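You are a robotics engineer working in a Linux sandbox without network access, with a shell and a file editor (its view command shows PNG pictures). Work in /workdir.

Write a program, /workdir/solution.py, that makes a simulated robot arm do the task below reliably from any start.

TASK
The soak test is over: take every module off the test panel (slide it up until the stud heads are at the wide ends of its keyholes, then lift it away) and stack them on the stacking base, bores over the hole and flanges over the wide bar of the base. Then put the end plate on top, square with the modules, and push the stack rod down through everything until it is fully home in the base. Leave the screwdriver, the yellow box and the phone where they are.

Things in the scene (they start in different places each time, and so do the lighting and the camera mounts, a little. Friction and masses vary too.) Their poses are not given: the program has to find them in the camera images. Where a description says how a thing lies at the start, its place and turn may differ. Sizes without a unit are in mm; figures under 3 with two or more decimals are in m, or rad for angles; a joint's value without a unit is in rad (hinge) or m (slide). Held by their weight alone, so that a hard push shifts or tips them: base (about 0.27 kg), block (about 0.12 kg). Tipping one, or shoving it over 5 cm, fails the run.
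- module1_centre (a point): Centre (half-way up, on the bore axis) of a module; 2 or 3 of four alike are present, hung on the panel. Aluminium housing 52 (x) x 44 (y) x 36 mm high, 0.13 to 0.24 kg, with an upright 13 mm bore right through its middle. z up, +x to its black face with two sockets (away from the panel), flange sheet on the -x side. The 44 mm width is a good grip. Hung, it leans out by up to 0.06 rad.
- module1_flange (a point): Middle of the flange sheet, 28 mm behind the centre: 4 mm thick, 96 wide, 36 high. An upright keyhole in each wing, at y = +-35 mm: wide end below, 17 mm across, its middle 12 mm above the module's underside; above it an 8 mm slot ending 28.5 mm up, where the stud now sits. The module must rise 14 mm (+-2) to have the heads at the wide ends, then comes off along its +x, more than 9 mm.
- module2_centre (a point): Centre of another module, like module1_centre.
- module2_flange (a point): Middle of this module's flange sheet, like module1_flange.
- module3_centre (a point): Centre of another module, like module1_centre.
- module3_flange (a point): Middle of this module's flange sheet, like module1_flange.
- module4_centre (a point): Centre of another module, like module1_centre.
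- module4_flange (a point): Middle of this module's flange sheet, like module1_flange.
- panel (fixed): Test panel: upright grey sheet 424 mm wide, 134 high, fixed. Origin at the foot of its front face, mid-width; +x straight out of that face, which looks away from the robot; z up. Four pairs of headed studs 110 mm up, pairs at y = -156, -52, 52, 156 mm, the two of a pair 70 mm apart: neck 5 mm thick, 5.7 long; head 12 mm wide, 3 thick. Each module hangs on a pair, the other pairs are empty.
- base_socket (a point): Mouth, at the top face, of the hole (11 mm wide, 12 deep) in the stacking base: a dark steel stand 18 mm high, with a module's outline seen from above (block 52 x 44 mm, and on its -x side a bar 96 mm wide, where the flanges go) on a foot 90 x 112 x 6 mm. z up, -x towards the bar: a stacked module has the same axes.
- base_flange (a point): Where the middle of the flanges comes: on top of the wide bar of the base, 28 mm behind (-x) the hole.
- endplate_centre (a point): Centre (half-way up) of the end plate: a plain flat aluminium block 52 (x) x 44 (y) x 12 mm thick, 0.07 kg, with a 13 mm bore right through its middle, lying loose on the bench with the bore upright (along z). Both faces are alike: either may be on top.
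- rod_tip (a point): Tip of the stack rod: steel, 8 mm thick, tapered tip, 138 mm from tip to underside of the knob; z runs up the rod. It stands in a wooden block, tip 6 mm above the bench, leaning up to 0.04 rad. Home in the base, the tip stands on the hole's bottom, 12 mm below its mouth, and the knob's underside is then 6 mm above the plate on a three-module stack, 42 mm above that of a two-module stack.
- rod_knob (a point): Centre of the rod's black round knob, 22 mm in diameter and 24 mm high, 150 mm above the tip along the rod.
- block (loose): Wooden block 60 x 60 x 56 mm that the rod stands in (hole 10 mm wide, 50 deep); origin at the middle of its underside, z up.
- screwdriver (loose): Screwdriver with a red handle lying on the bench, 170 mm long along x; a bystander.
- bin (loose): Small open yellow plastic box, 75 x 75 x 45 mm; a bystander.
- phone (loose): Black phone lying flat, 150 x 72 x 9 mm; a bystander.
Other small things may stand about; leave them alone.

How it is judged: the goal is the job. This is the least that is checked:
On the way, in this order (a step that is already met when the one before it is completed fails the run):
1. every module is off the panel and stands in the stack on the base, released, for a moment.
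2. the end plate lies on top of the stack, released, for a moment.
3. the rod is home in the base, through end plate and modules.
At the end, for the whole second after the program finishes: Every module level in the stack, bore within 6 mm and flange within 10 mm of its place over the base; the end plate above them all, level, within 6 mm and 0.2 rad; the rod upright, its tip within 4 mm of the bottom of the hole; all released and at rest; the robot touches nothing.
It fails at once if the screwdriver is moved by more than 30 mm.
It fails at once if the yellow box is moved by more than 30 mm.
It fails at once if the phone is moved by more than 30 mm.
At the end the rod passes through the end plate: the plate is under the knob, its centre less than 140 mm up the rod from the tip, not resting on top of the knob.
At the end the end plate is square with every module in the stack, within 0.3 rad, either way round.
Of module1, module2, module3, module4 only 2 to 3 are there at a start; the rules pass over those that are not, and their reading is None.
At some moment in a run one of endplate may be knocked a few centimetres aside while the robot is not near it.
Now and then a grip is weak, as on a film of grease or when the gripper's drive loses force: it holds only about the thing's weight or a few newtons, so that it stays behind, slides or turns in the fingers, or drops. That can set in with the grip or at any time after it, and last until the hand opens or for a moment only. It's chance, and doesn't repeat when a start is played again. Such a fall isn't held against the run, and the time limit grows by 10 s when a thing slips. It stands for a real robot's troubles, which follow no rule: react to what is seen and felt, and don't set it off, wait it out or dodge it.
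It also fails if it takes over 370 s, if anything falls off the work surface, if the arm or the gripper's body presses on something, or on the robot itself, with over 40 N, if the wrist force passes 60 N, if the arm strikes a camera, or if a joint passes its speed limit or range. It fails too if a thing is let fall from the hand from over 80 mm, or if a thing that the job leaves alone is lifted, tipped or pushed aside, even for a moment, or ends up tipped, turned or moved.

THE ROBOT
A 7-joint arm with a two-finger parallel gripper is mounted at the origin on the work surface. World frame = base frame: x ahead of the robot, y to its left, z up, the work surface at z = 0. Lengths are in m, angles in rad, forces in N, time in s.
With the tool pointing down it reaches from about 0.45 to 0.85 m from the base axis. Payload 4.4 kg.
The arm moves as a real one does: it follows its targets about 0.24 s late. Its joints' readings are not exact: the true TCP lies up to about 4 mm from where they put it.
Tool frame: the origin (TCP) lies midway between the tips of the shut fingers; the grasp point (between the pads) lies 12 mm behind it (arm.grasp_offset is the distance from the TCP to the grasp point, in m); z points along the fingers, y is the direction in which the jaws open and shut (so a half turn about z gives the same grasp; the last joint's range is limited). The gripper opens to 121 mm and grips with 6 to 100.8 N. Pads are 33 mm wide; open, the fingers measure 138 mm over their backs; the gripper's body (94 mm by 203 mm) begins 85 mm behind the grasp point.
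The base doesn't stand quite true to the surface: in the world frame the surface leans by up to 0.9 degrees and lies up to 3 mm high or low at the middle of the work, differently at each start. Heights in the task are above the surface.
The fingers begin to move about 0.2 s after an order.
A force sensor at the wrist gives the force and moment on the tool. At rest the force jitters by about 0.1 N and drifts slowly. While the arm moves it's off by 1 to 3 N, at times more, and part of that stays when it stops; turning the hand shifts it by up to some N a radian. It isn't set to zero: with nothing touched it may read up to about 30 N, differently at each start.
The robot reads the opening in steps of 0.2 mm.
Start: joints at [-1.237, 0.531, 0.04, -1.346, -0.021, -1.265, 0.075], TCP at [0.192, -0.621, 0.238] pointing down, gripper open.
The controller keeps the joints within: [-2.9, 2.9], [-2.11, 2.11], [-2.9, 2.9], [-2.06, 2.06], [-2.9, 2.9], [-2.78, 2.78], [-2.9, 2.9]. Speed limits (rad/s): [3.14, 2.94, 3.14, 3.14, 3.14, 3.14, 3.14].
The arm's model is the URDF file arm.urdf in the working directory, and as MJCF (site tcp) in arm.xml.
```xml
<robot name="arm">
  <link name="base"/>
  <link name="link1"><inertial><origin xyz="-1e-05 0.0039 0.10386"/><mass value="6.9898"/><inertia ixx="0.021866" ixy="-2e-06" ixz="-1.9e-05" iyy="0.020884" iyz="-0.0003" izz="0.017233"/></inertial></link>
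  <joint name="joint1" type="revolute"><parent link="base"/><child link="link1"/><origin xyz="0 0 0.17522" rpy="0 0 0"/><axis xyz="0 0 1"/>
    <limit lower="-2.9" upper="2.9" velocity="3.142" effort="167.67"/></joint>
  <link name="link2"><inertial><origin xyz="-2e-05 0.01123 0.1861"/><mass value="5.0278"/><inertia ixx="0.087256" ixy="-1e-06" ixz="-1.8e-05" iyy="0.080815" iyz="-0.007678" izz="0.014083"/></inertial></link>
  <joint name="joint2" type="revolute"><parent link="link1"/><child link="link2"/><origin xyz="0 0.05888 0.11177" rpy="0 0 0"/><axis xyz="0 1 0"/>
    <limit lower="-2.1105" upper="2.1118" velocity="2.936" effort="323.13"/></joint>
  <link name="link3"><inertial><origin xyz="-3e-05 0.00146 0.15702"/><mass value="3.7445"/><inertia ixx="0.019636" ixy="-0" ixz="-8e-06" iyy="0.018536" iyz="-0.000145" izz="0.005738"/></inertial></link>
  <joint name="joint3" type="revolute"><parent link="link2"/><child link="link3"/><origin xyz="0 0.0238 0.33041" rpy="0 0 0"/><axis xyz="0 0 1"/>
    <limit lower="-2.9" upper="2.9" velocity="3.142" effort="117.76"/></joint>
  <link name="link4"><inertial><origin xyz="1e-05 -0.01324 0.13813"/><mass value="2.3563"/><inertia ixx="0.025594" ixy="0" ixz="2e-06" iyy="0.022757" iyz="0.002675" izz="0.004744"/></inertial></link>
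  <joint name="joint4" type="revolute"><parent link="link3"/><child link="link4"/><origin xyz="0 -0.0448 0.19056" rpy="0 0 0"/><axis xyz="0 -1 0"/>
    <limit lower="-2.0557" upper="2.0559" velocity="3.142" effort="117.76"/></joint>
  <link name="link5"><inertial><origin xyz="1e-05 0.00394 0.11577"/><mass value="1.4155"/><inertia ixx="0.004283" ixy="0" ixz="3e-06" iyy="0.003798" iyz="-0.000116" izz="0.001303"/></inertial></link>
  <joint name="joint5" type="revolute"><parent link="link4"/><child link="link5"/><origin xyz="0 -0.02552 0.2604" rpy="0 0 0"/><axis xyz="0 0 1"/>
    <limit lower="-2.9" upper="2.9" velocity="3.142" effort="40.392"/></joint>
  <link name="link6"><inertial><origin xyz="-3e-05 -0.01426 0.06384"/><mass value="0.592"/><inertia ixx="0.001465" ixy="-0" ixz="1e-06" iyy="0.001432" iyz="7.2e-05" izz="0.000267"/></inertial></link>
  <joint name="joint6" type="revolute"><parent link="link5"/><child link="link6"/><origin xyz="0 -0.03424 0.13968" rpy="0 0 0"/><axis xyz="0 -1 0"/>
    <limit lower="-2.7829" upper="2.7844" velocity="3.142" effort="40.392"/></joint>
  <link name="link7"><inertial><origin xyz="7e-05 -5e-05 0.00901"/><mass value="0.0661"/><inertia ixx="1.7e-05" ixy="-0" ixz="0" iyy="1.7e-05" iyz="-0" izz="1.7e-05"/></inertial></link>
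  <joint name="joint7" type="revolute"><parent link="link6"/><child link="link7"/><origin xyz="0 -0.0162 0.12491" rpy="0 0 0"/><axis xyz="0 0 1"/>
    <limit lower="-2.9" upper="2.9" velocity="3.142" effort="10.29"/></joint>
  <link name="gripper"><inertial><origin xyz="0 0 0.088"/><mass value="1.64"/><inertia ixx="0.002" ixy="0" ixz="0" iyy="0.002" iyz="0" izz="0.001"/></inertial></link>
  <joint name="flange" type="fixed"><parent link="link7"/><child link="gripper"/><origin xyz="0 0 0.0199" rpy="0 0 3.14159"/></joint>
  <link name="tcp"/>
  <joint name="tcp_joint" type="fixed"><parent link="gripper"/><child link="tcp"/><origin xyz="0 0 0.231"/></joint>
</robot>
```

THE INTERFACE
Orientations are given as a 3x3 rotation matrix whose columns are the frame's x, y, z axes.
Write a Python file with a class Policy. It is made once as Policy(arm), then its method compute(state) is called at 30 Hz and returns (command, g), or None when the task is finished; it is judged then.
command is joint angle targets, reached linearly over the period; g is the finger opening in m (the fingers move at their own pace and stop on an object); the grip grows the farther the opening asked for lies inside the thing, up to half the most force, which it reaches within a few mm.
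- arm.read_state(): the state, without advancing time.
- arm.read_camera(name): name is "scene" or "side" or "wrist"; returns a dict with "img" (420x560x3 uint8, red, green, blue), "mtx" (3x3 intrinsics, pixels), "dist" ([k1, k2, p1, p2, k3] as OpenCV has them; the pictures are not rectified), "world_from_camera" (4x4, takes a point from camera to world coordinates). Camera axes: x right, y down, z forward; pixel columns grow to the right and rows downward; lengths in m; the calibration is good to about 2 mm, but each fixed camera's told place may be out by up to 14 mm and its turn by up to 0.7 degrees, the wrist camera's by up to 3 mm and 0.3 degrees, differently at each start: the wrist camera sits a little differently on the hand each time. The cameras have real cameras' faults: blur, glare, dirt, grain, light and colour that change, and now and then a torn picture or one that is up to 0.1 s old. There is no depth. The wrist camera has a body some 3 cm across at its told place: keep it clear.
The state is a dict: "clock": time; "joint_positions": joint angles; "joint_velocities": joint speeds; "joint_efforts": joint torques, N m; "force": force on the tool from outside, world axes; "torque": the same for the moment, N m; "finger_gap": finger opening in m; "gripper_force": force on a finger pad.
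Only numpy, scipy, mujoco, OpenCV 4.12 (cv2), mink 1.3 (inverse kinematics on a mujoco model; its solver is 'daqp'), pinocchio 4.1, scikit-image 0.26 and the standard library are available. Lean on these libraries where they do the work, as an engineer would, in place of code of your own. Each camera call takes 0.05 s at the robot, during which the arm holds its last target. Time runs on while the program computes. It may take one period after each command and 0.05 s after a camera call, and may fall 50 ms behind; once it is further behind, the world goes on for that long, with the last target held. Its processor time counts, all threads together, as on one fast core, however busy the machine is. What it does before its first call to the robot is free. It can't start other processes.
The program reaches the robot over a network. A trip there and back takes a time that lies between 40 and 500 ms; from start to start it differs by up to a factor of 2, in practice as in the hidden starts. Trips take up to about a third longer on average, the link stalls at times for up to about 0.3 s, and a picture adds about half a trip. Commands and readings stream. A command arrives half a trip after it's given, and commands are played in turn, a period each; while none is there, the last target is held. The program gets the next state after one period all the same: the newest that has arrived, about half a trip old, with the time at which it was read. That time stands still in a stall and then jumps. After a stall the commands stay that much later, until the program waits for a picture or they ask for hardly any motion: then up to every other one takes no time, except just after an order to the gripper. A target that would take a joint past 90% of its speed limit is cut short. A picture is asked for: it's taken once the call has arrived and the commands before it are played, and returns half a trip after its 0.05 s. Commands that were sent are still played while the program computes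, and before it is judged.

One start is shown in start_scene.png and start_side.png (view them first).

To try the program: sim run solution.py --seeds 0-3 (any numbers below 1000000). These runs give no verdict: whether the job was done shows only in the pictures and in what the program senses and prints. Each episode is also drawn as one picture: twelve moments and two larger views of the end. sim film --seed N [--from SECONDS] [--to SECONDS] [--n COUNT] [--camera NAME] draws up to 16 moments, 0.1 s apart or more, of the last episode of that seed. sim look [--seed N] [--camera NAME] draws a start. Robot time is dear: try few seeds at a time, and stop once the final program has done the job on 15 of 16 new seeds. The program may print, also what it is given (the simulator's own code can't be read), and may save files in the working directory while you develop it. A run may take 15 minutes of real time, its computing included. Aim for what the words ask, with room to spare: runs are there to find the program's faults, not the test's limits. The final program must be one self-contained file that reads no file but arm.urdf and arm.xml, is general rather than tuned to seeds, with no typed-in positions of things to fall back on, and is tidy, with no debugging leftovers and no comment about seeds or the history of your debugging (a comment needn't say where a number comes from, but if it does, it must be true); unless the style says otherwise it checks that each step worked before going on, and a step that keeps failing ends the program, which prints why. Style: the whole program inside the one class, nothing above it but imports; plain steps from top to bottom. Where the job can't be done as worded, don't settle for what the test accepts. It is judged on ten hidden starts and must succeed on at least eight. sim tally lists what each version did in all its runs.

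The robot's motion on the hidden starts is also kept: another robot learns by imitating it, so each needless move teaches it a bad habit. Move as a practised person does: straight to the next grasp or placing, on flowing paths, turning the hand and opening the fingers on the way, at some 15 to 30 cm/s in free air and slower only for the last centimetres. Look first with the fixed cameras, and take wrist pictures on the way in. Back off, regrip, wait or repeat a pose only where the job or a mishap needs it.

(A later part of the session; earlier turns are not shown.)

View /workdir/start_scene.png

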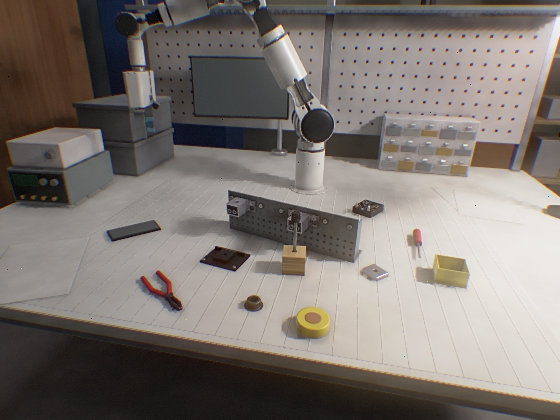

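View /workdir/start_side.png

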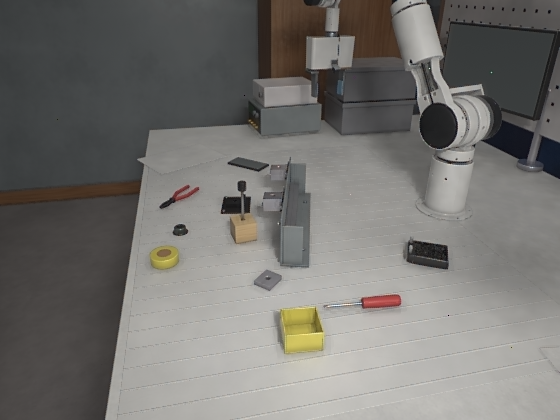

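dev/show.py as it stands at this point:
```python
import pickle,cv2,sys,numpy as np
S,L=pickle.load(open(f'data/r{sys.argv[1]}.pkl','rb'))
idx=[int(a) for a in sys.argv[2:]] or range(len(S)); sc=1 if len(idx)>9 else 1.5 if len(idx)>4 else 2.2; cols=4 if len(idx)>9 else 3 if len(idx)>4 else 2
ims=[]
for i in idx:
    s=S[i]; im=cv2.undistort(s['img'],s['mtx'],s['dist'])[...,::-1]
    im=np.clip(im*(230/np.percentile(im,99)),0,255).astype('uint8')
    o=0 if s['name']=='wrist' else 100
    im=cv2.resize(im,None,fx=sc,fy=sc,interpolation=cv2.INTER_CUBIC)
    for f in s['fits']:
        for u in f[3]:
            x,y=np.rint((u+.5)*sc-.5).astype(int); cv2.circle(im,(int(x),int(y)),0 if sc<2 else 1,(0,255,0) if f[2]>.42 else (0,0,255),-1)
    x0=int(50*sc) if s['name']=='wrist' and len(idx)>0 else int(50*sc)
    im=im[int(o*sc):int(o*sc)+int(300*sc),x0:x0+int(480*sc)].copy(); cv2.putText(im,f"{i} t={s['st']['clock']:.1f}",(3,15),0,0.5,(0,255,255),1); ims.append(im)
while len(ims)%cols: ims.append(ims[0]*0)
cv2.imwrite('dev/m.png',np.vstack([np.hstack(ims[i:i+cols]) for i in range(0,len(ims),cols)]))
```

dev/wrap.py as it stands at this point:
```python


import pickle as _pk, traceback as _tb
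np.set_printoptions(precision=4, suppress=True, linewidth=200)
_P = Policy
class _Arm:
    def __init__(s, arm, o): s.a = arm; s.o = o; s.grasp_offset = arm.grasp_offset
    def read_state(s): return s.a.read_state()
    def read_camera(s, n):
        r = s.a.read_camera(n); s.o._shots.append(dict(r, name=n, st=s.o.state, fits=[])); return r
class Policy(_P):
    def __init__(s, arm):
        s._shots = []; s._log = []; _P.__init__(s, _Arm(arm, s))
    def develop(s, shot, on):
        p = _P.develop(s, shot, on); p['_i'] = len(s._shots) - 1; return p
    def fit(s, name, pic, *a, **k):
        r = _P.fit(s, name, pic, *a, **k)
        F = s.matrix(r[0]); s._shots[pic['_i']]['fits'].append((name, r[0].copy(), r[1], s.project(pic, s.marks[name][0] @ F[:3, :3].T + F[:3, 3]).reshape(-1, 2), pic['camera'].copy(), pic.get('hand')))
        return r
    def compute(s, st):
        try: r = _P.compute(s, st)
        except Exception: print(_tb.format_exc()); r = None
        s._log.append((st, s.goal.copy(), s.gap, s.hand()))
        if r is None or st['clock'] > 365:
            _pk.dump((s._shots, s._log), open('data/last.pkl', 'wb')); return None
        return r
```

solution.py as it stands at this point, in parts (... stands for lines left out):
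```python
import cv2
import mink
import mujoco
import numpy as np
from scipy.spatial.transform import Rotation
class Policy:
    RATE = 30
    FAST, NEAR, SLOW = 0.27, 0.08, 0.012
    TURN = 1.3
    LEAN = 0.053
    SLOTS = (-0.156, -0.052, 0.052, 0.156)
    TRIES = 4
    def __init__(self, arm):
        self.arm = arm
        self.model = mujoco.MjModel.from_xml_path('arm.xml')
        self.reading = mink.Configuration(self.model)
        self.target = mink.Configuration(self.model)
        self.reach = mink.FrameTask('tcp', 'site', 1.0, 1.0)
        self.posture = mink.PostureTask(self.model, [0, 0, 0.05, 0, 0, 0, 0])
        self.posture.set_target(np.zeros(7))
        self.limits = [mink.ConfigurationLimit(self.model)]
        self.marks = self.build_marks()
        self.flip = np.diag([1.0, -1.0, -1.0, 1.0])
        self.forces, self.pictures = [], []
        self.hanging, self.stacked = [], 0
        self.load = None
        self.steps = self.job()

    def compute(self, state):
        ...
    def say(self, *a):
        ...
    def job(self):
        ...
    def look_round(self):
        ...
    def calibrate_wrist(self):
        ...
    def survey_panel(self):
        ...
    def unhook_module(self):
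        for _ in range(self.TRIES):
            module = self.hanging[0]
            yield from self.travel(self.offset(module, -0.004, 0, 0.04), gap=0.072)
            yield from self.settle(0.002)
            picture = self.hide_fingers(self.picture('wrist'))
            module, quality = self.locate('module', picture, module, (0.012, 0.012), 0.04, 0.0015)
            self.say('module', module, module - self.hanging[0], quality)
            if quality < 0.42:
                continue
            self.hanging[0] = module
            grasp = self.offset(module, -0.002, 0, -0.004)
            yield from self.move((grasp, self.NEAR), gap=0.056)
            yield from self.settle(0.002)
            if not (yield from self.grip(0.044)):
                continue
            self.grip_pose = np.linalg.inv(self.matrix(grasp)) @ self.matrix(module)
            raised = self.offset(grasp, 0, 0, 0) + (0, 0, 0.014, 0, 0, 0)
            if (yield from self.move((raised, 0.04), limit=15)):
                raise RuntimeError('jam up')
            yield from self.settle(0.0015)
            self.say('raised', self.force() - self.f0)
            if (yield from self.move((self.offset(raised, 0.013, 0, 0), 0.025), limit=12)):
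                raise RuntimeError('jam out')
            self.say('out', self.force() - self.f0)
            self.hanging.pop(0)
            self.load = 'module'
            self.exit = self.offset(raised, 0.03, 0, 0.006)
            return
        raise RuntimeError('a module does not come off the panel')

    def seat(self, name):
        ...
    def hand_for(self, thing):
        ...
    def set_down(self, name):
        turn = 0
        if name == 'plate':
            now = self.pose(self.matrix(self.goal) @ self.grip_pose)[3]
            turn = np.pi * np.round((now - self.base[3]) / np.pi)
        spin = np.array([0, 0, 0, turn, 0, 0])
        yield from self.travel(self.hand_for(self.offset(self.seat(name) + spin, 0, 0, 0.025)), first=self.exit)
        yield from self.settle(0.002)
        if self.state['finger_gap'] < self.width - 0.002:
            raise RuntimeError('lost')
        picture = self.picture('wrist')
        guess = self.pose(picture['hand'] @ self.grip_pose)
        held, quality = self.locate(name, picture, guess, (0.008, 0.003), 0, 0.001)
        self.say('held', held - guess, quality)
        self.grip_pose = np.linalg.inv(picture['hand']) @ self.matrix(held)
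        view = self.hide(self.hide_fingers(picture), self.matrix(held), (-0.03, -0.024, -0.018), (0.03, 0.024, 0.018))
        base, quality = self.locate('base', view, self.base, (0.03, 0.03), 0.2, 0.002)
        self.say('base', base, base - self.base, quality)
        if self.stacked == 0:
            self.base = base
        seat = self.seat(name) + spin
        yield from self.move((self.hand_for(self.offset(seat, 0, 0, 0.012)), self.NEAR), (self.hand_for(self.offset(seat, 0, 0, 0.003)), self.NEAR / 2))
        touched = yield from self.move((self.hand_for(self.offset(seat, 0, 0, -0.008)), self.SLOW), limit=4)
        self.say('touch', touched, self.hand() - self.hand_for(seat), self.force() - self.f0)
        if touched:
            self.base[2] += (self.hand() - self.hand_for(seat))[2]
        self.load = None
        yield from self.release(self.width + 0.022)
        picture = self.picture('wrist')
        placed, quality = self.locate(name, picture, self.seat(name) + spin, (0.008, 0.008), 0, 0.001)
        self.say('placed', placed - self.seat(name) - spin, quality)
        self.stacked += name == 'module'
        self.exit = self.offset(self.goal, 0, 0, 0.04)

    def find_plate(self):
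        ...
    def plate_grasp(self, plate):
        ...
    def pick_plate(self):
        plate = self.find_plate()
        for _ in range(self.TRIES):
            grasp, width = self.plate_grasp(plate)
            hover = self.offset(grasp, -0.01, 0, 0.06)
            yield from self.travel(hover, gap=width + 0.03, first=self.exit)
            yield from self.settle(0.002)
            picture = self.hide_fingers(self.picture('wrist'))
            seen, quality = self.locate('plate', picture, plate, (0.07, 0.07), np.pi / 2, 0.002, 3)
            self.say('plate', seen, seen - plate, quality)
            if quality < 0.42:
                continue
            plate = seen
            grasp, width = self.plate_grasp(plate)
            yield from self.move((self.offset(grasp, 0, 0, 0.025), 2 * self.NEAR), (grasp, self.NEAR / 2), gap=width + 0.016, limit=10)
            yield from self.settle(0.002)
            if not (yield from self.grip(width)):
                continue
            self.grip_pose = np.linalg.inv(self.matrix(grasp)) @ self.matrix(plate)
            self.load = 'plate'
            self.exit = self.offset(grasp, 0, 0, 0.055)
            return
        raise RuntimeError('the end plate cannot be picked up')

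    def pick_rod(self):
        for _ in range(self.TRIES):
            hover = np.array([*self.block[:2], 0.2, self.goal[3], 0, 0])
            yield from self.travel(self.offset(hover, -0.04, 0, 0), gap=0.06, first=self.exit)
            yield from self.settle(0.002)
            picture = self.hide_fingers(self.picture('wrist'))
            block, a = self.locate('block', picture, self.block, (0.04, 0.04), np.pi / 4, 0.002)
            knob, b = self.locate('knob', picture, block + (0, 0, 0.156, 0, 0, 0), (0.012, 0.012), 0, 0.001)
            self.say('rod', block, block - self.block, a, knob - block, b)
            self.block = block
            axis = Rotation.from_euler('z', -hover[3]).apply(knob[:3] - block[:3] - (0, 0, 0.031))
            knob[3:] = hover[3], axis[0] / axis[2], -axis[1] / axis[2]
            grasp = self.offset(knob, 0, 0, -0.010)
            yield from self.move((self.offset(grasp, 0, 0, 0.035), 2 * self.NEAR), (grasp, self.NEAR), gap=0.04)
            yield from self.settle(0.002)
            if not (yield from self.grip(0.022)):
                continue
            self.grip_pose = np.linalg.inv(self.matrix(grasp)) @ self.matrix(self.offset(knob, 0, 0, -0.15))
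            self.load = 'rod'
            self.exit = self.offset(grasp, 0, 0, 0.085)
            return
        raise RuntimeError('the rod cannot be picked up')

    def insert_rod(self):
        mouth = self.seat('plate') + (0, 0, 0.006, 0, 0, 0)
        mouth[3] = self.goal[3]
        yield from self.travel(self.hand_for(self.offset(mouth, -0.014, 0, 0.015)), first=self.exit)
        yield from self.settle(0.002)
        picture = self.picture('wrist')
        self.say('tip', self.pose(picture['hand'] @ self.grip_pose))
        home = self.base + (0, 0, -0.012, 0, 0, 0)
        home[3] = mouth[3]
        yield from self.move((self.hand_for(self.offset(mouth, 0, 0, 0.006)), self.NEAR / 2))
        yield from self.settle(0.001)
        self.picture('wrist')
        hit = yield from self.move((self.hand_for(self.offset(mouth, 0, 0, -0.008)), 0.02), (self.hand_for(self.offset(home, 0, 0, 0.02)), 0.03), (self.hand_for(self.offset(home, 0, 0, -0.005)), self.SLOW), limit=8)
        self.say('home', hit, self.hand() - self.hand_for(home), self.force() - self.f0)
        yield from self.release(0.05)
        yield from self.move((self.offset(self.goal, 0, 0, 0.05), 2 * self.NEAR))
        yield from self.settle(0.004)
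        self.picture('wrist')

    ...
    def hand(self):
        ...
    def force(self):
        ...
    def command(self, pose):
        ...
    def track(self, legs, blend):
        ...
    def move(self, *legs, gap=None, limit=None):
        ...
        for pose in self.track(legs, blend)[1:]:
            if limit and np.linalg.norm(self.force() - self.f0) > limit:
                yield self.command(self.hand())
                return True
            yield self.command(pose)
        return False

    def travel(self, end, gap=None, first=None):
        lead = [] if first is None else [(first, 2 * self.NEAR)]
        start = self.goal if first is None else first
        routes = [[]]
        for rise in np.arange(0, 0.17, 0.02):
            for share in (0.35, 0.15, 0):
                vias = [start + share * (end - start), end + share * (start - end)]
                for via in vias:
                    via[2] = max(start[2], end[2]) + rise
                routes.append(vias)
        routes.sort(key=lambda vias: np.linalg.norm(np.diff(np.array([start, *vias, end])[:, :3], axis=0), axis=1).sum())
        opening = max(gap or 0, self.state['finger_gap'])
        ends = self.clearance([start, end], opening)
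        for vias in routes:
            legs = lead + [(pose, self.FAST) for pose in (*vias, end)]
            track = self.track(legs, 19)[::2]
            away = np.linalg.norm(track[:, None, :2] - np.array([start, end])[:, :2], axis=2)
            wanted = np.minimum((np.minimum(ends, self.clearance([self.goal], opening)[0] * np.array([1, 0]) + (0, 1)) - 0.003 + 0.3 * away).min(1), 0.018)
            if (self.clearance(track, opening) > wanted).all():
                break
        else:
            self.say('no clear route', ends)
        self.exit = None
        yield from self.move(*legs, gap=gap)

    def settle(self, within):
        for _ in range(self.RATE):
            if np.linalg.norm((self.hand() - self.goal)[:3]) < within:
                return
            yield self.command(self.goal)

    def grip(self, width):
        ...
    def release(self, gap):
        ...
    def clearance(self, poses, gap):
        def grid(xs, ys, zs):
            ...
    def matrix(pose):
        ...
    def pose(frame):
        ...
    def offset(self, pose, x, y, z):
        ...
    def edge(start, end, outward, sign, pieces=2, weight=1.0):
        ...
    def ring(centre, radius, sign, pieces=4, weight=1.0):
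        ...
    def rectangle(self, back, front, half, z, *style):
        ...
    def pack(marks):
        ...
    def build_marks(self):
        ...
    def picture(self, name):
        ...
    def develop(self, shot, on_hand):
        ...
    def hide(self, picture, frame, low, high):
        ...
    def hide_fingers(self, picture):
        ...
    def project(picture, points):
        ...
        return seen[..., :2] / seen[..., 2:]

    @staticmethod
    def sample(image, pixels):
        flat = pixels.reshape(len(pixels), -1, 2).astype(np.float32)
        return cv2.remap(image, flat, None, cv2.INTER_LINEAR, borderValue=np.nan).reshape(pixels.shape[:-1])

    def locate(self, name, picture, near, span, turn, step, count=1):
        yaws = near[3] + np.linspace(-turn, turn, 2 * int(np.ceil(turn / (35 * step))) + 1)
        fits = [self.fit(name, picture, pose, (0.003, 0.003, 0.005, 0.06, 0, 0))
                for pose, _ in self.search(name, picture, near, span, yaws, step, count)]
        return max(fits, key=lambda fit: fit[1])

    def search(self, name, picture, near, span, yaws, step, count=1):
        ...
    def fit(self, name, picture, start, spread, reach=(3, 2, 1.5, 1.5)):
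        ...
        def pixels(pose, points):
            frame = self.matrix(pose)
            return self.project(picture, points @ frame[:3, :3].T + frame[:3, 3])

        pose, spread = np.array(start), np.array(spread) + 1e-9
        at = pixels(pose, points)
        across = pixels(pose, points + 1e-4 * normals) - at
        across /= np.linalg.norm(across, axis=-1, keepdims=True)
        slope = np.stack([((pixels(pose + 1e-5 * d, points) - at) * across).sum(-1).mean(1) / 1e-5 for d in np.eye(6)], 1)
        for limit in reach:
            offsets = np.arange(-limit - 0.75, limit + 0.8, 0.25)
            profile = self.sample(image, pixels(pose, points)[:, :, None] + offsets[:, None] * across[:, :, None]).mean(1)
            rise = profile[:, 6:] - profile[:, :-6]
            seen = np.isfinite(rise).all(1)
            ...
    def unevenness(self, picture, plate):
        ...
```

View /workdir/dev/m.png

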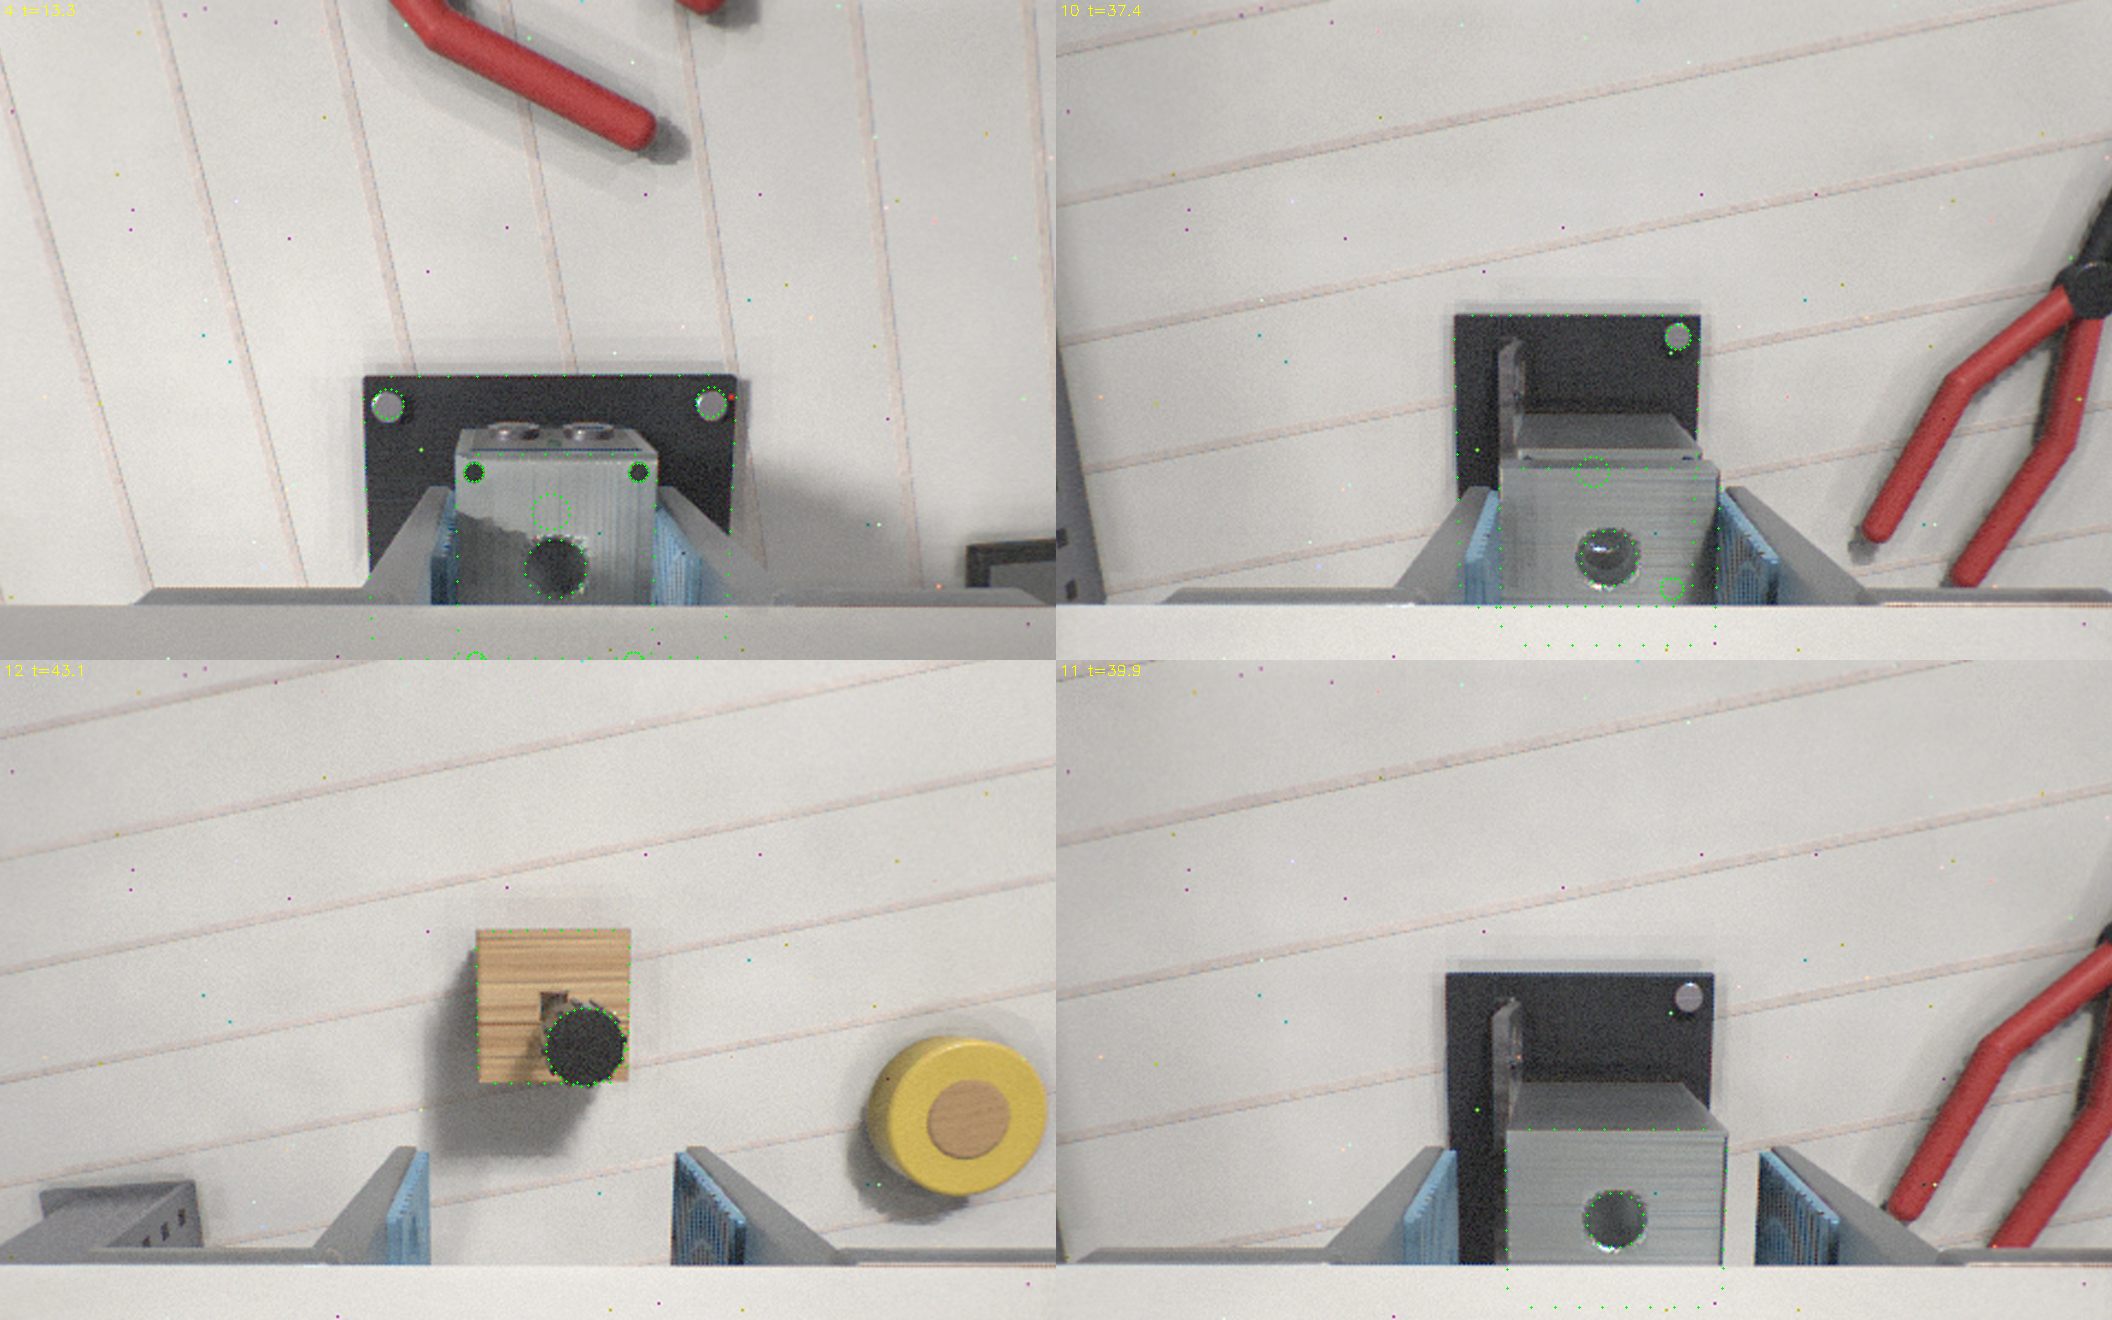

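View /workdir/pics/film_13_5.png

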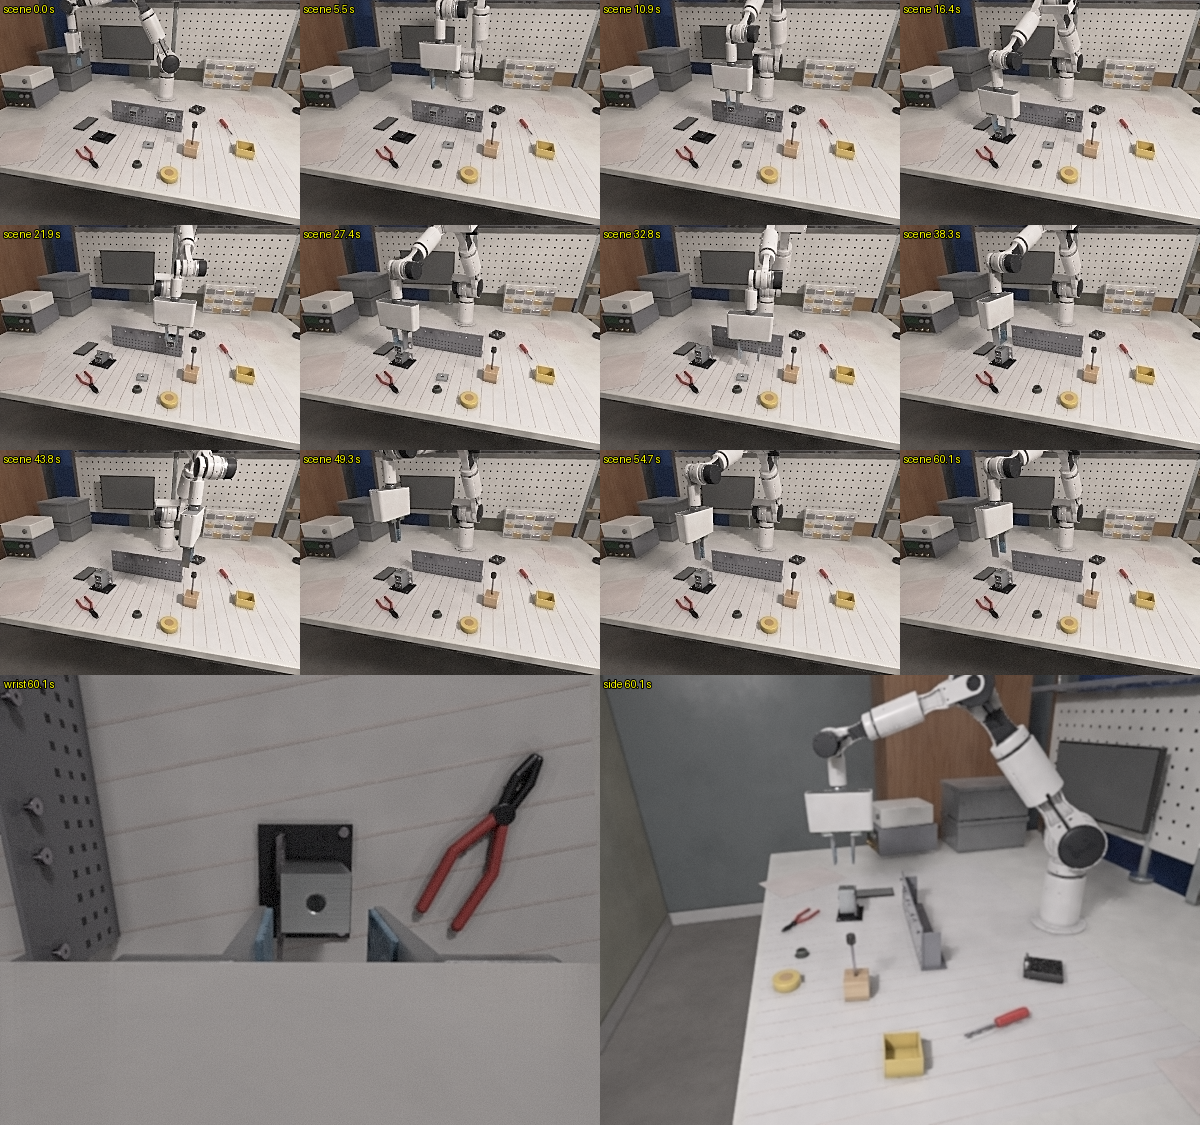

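```bash
cd /workdir; python - <<'E'
s=open('solution.py').read()
def rep(a,b,n=1):
    global s
    assert s.count(a)>=1,a
    s=s.replace(a,b)
rep("""            yield from self.move((grasp, self.NEAR), gap=0.056)
            yield from self.settle(0.002)
""","""            yield from self.move((self.offset(grasp, 0, 0, 0.005), self.NEAR), (grasp, 0.03), gap=0.056)
""")
a=s.index("            raised = self.offset(grasp, 0, 0, 0)"); b=s.index("            return\n        raise RuntimeError('a module does")
s=s[:a]+"""            raised = grasp + (0, 0, 0.014, 0, 0, 0)
            yield from self.move((raised - (0, 0, 0.002, 0, 0, 0), 0.04), (raised, 0.012))
            out = raised + 0.001 * np.array([np.cos(grasp[3]), np.sin(grasp[3]), 0, 0, 0, 0])
            if (yield from self.creep(raised + 7 * (out - raised), 0.015, 10)):
                raise RuntimeError('jam out')
            self.say('out', self.force() - self.f0)
            self.hanging.pop(0)
            self.load = 'module'
            self.exit = [(raised + 15 * (out - raised), 0.04), (raised + 30 * (out - raised), 0.1)]
"""+s[b:]
rep("first=self.exit","")
rep(", )",")")
rep("""        yield from self.move((self.hand_for(self.offset(seat, 0, 0, 0.012)), self.NEAR), (self.hand_for(self.offset(seat, 0, 0, 0.003)), self.NEAR / 2))
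        touched = yield from self.move((self.hand_for(self.offset(seat, 0, 0, -0.008)), self.SLOW), limit=4)
""","""        yield from self.move((self.hand_for(self.offset(seat, 0, 0, 0.010)), self.NEAR), (self.hand_for(self.offset(seat, 0, 0, 0.0015)), self.NEAR / 2))
        touched = yield from self.creep(self.hand_for(self.offset(seat, 0, 0, -0.007)), 0.005, 4)
""")
rep("self.exit = self.offset(self.goal, 0, 0, 0.04)","self.exit = [(self.offset(self.goal, 0, 0, 0.04), 0.16)]")
rep("self.exit = self.offset(grasp, 0, 0, 0.055)","self.exit = [(self.offset(grasp, 0, 0, 0.055), 0.16)]")
rep("self.exit = self.offset(grasp, 0, 0, 0.085)","self.exit = [(self.offset(grasp, 0, 0, 0.085), 0.14)]")
rep("""gap=width + 0.016, limit=10)
            yield from self.settle(0.002)
""","""gap=width + 0.016, limit=10)
""")
rep("""(grasp, self.NEAR), gap=0.04)
            yield from self.settle(0.002)
""","""(self.offset(grasp, 0, 0, 0.005), self.NEAR), (grasp, 0.03), gap=0.04)
""")
rep("(0.012, 0.012), 0, 0.001)","(0.012, 0.012), 0, 0.001, depth=0)")
rep("span, turn, step, count=1):","span, turn, step, count=1, depth=0.005):")
rep("(0.003, 0.003, 0.005, 0.06, 0, 0)","(0.003, 0.003, depth, 0.06, 0, 0)")
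a=s.index("        hit = yield from"); b=s.index("        self.say('home'")
s=s[:a]+"""        hit = yield from self.creep(self.hand_for(self.offset(mouth, 0, 0, -0.006)), 0.02, 6)
        yield from self.move((self.hand_for(self.offset(home, 0, 0, 0.014)), 0.06), limit=10)
        hit = yield from self.creep(self.hand_for(self.offset(home, 0, 0, -0.008)), 0.015, 6)
"""+s[b:]
a=s.index("    def travel("); b=s.index("    def settle(")
s=s[:a]+'''    def creep(self, end, speed, limit):
        self.f0, start = np.mean(self.forces, 0), self.goal
        length = np.linalg.norm((end - start)[:3])
        way, sent = (end - start) / length, 0
        for _ in range(int(self.RATE * (3 + length / 0.004))):
            done = (self.hand() - start)[:3] @ way[:3]
            if np.linalg.norm(self.force() - self.f0) > limit:
                yield self.command(start + min(done, sent) * way)
                return True
            if sent >= length:
                break
            sent = min(sent + speed / self.RATE, max(done, 0) + 0.004, length)
            yield self.command(start + sent * way)
        return False

    def travel(self, end, gap=None):
        start = self.exit[-1][0] if self.exit else self.goal
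        routes = [[]]
        for rise in np.arange(0, 0.17, 0.02):
            for share in (0.35, 0.15, 0):
                vias = [start + share * (end - start), end + share * (start - end)]
                for via in vias:
                    via[2] = max(start[2], end[2]) + rise
                routes.append(vias)
        routes.sort(key=lambda vias: np.linalg.norm(np.diff(np.array([start, *vias, end])[:, :3], axis=0), axis=1).sum())
        opening = max(gap or 0, self.gap)
        ends = np.array([self.goal, end])
        room = self.clearance(ends, opening)
        for vias in routes:
            legs = self.exit + [(pose, self.FAST) for pose in (*vias, end)]
            track = self.track(legs, 19)[::2]
            away = np.linalg.norm(track[:, None, :2] - ends[:, :2], axis=2)
            if (self.clearance(track, opening) > np.minimum((room - 0.004 + 0.2 * away).min(1), 0.018)).all():
                break
        else:
            self.say('no clear route', room)
        self.exit = []
        yield from self.move(*legs, gap=gap)

'''+s[b:]
rep("self.load = None\n        self.steps","self.load, self.exit = None, []\n        self.steps")
rep("""            rise = profile[:, 6:] - profile[:, :-6]
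""","""            profile = np.exp(profile)
            rise = (profile[:, 6:] - profile[:, :-6]) / profile.mean(1, keepdims=True)
""")
open('solution.py','w').write(s)
w=open('dev/wrap.py').read()
w=w.replace("_pk.dump((s._shots, s._log), open('data/last.pkl', 'wb'))","import time; n='data/t%d.pkl'%(abs(hash(s._shots[0]['img'].tobytes()))%10**9); print('LOG',n); _pk.dump((s._shots, s._log), open(n, 'wb'))")
open('dev/wrap.py','w').write(w)
E
cat > dev/run.sh <<'E'
#!/bin/bash
# usage: run.sh seeds   (EXTRA=file appended for experiments)
cd /workdir; cat solution.py dev/wrap.py $EXTRA > dev/logged.py
sim run dev/logged.py --seeds $1 > data/out.txt
python - <<'P'
import re,os
t=open('data/out.txt').read()
for m in re.finditer(r'(?ms)^seed (\d+): .*?(?=^seed \d+: |\Z)',t):
    open(f'data/r{m[1]}.txt','w').write(m[0]); l=re.search(r'LOG (\S+)',m[0])
    if l: os.replace(l[1],f'data/r{m[1]}.pkl')
P
[ -z "$QUIET" ] && cat data/out.txt
E
time dev/run.sh 10-11; python dev/show.py 11
```

View /workdir/dev/m.png

```text
seed 10: ran (67.23 s, 0.14 s of it while the program computed)
  peaks (forces smoothed over 0.04 s; joint_speed as a share of its limit): {'wrist_N': 27.09, 'joint_speed': 0.19}
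  printed:
    0.0 scene [ 0.4429 -0.0758 -0.0014  0.0704 -0.      0.    ] 0.82844627 [ 0.625  0.11   0.018 -0.15   0.     0.   ] 0.6892179 [0.606 0.312 0.    0.    0.    0.   ] 0.47860512
    0.0 fingers [-0.0014  0.0027 -0.0011  0.0015 -0.      0.    ] 0.8409813991552417
    3.9   slot [ 0.4861 -0.2466  0.1027  0.0711  0.053   0.    ] 0.6032631327478588
    3.9   slot [ 0.5198 -0.1291  0.1019  0.0092  0.053   0.    ] 0.33609901362807365
    3.9   slot [ 0.4718 -0.0389  0.1022  0.069   0.053   0.    ] 0.6550043983062532
    3.9   slot [0.465  0.0649 0.1034 0.0645 0.053  0.    ] 0.6365293976550911
    3.9 shift [ 0.0018 -0.0172  0.0021 -0.0022 -0.      0.    ]
    3.9 base [ 0.6268  0.0928  0.018  -0.15    0.      0.    ] [ 0.6178  0.0971  0.0192 -0.0968 -0.      0.    ] 0.5081666246707286
    6.3 module [0.4675 0.0656 0.1036 0.0706 0.053  0.    ] [0.0025 0.0007 0.0002 0.0061 0.     0.    ] 0.7315720631354296
    8.3 grip 0.04389 50.38644813001156 [-0.1138  0.3764  1.1649]
    9.7 out [ 0.1983 -0.0393 -4.8057]
    11.7 held [-0.     -0.0001 -0.001   0.0021 -0.     -0.    ] 0.7054822641446888
    11.7 base [ 0.6226  0.0955  0.0181 -0.1063 -0.      0.    ] [ 0.0048 -0.0016 -0.001  -0.0095 -0.     -0.    ] 0.5097683417852421
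    13.4 touch True [ 0.0003  0.      0.0017  0.0002 -0.0007  0.0001] [-1.0606  0.4641  5.6912]
    14.1 placed [ 0.0011  0.0001  0.0002 -0.0012  0.      0.    ] 0.7691460487832261
    16.9 module [ 0.4725 -0.0385  0.1032  0.07    0.053   0.    ] [ 0.0006  0.0004  0.0009  0.001  -0.     -0.    ] 0.6948782197473636
    18.8 grip 0.04389 50.369520485401154 [-0.3375 -0.0783  0.7471]
    20.2 out [-0.2276  0.2427 -4.0379]
    22.3 held [-0.0001 -0.0001 -0.0012  0.0021  0.     -0.    ] 0.6441673618460267
    22.3 base [ 0.6225  0.0951  0.0178 -0.1059 -0.     -0.    ] [-0.0001 -0.0004 -0.002   0.0004 -0.     -0.    ] 0.5608601927127107
    24.3 touch True [ 0.0002 -0.0001  0.      0.0001 -0.0005 -0.0001] [-1.3305  0.2561  6.9025]
    24.9 placed [ 0.001  -0.0001  0.0005  0.001   0.      0.    ] 0.7253451402490548
    28.1 module [ 0.4821 -0.2466  0.102   0.0704  0.053   0.    ] [-0.004  -0.0001 -0.0006 -0.0007 -0.      0.    ] 0.7165809685310054
    30.1 grip 0.04389 50.38747541606426 [ 0.128  -0.8777  0.6404]
    31.5 out [-0.1313 -0.5733 -5.7486]
    34.4 held [-0.0002 -0.0002 -0.0023  0.0033 -0.     -0.    ] 0.6484518154724456
    34.4 base [ 0.6227  0.0949  0.0174 -0.108  -0.     -0.    ] [ 0.0001 -0.0006 -0.0025 -0.0017 -0.     -0.    ] 0.5518093646425214
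    36.6 touch True [ 0.0002 -0.0001 -0.001   0.0001 -0.0005 -0.0001] [-1.0799  0.2734  5.4785]
    37.1 placed [ 0.0009  0.0001  0.0011 -0.0011  0.     -0.    ] 0.7127035252439051
    37.1   plate? [ 0.5247 -0.1574  0.0049  2.7008 -0.      0.    ] 0.6057896 0.6650460453180249 False
    37.1 plate grasp (np.float64(13.950488724018754), array([ 0.5247, -0.1574,  0.0029, -0.4408, -0.    ,  0.    ]), 0.044, np.float64(-0.02428280781756726))
    40.3 plate [ 0.5243 -0.1571  0.0076  2.716   0.      0.    ] [-0.0004  0.0003  0.0027  0.0151  0.      0.    ] 0.5618912991927848
    40.3 plate grasp (np.float64(13.431649788720323), array([ 0.5243, -0.1571,  0.0056, -0.4256,  0.    ,  0.    ]), 0.044, np.float64(-0.023657191653315306))
    42.5 grip 0.043736000000000004 30.18309080041945 [-0.1723  0.1196  1.6495]
    45.3 held [ 0.0003 -0.0001  0.0015  0.0722 -0.     -0.    ] 0.3842467055289585
    45.3 base [ 0.6228  0.0948  0.0175 -0.1074 -0.     -0.    ] [ 0.0002 -0.0007 -0.0013 -0.0011 -0.     -0.    ] 0.569370244849592
    46.8 touch True [ 0.0001 -0.      0.0033  0.0021  0.0002 -0.0002] [-1.9894  1.0703 13.5782]
    47.4 placed [ 0.0028  0.0006  0.0066 -0.0414 -0.      0.    ] 0.49405044243168217
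    50.0 rod [ 0.6161  0.3016  0.0014  0.0808 -0.      0.    ] [ 0.0083  0.0068  0.0014  0.0808 -0.      0.    ] 0.5261649211984345 [ 0.0042  0.0032  0.156  -0.0001 -0.     -0.    ] 0.6032531313537625
    52.3 grip 0.021098 50.464173685759306 [-0.0077  0.3851  1.045 ]
    54.8 tip [ 0.6087  0.0984  0.1569 -0.178   0.0003 -0.0003]
    63.6 home True [ 0.0006  0.0001 -0.0036  0.0001 -0.0012  0.0004] [-0.5882 -0.2873  7.7195]
    LOG data/t491160890.pkl
seed 11: ran (11.73 s, 0.05 s of it while the program computed)
  peaks (forces smoothed over 0.04 s; joint_speed as a share of its limit): {'wrist_N': 6.32, 'joint_speed': 0.35}
  printed:
    0.0 scene [ 0.4823 -0.1321  0.0005 -0.7368 -0.     -0.    ] 0.6721699 [ 0.645 -0.11   0.018  0.     0.     0.   ] 0.705771 [ 0.63  -0.348  0.     0.     0.     0.   ] 0.38766494
    0.0 fingers [-0.0022 -0.0006 -0.0005 -0.0003 -0.     -0.    ] 0.8295312698942865
    3.4   slot [ 0.3679 -0.2344  0.1041 -0.6725  0.053  -0.    ] 0.2362495073752881
    3.4   slot [ 0.4697 -0.1834  0.0984 -0.7165  0.053  -0.    ] 0.627137295853037
    3.4   slot [ 0.5382 -0.1047  0.0979 -0.7159  0.053  -0.    ] 0.7058852095538608
    3.4   slot [ 0.5616 -0.0681  0.1071 -0.8337  0.053  -0.    ] 0.3113004643126501
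    3.4 shift [-0.0013  0.0089 -0.0044  0.0206 -0.     -0.    ]
    3.4 base [ 0.6437 -0.1011  0.018   0.      0.      0.    ] [ 0.6472 -0.1053  0.0151  0.0826 -0.     -0.    ] 0.6858232417651581
    5.4 module [ 0.5394 -0.1039  0.0987 -0.7157  0.053  -0.    ] [ 0.0012  0.0008  0.0007  0.0002 -0.     -0.    ] 0.7495829505491919
    7.0 grip 0.04389 50.399168729782104 [0.4955 0.6315 1.7587]
    8.3 out [0.8704 0.0598 0.9695]
    Stopped: lost
    LOG data/t255423133.pkl
seed 10 drawn, picture: /workdir/pics/film_15_10.png
seed 11 drawn, picture: /workdir/pics/film_15_11.png
2 run

real	1m17.518s
user	0m0.061s
sys	0m0.018s
```

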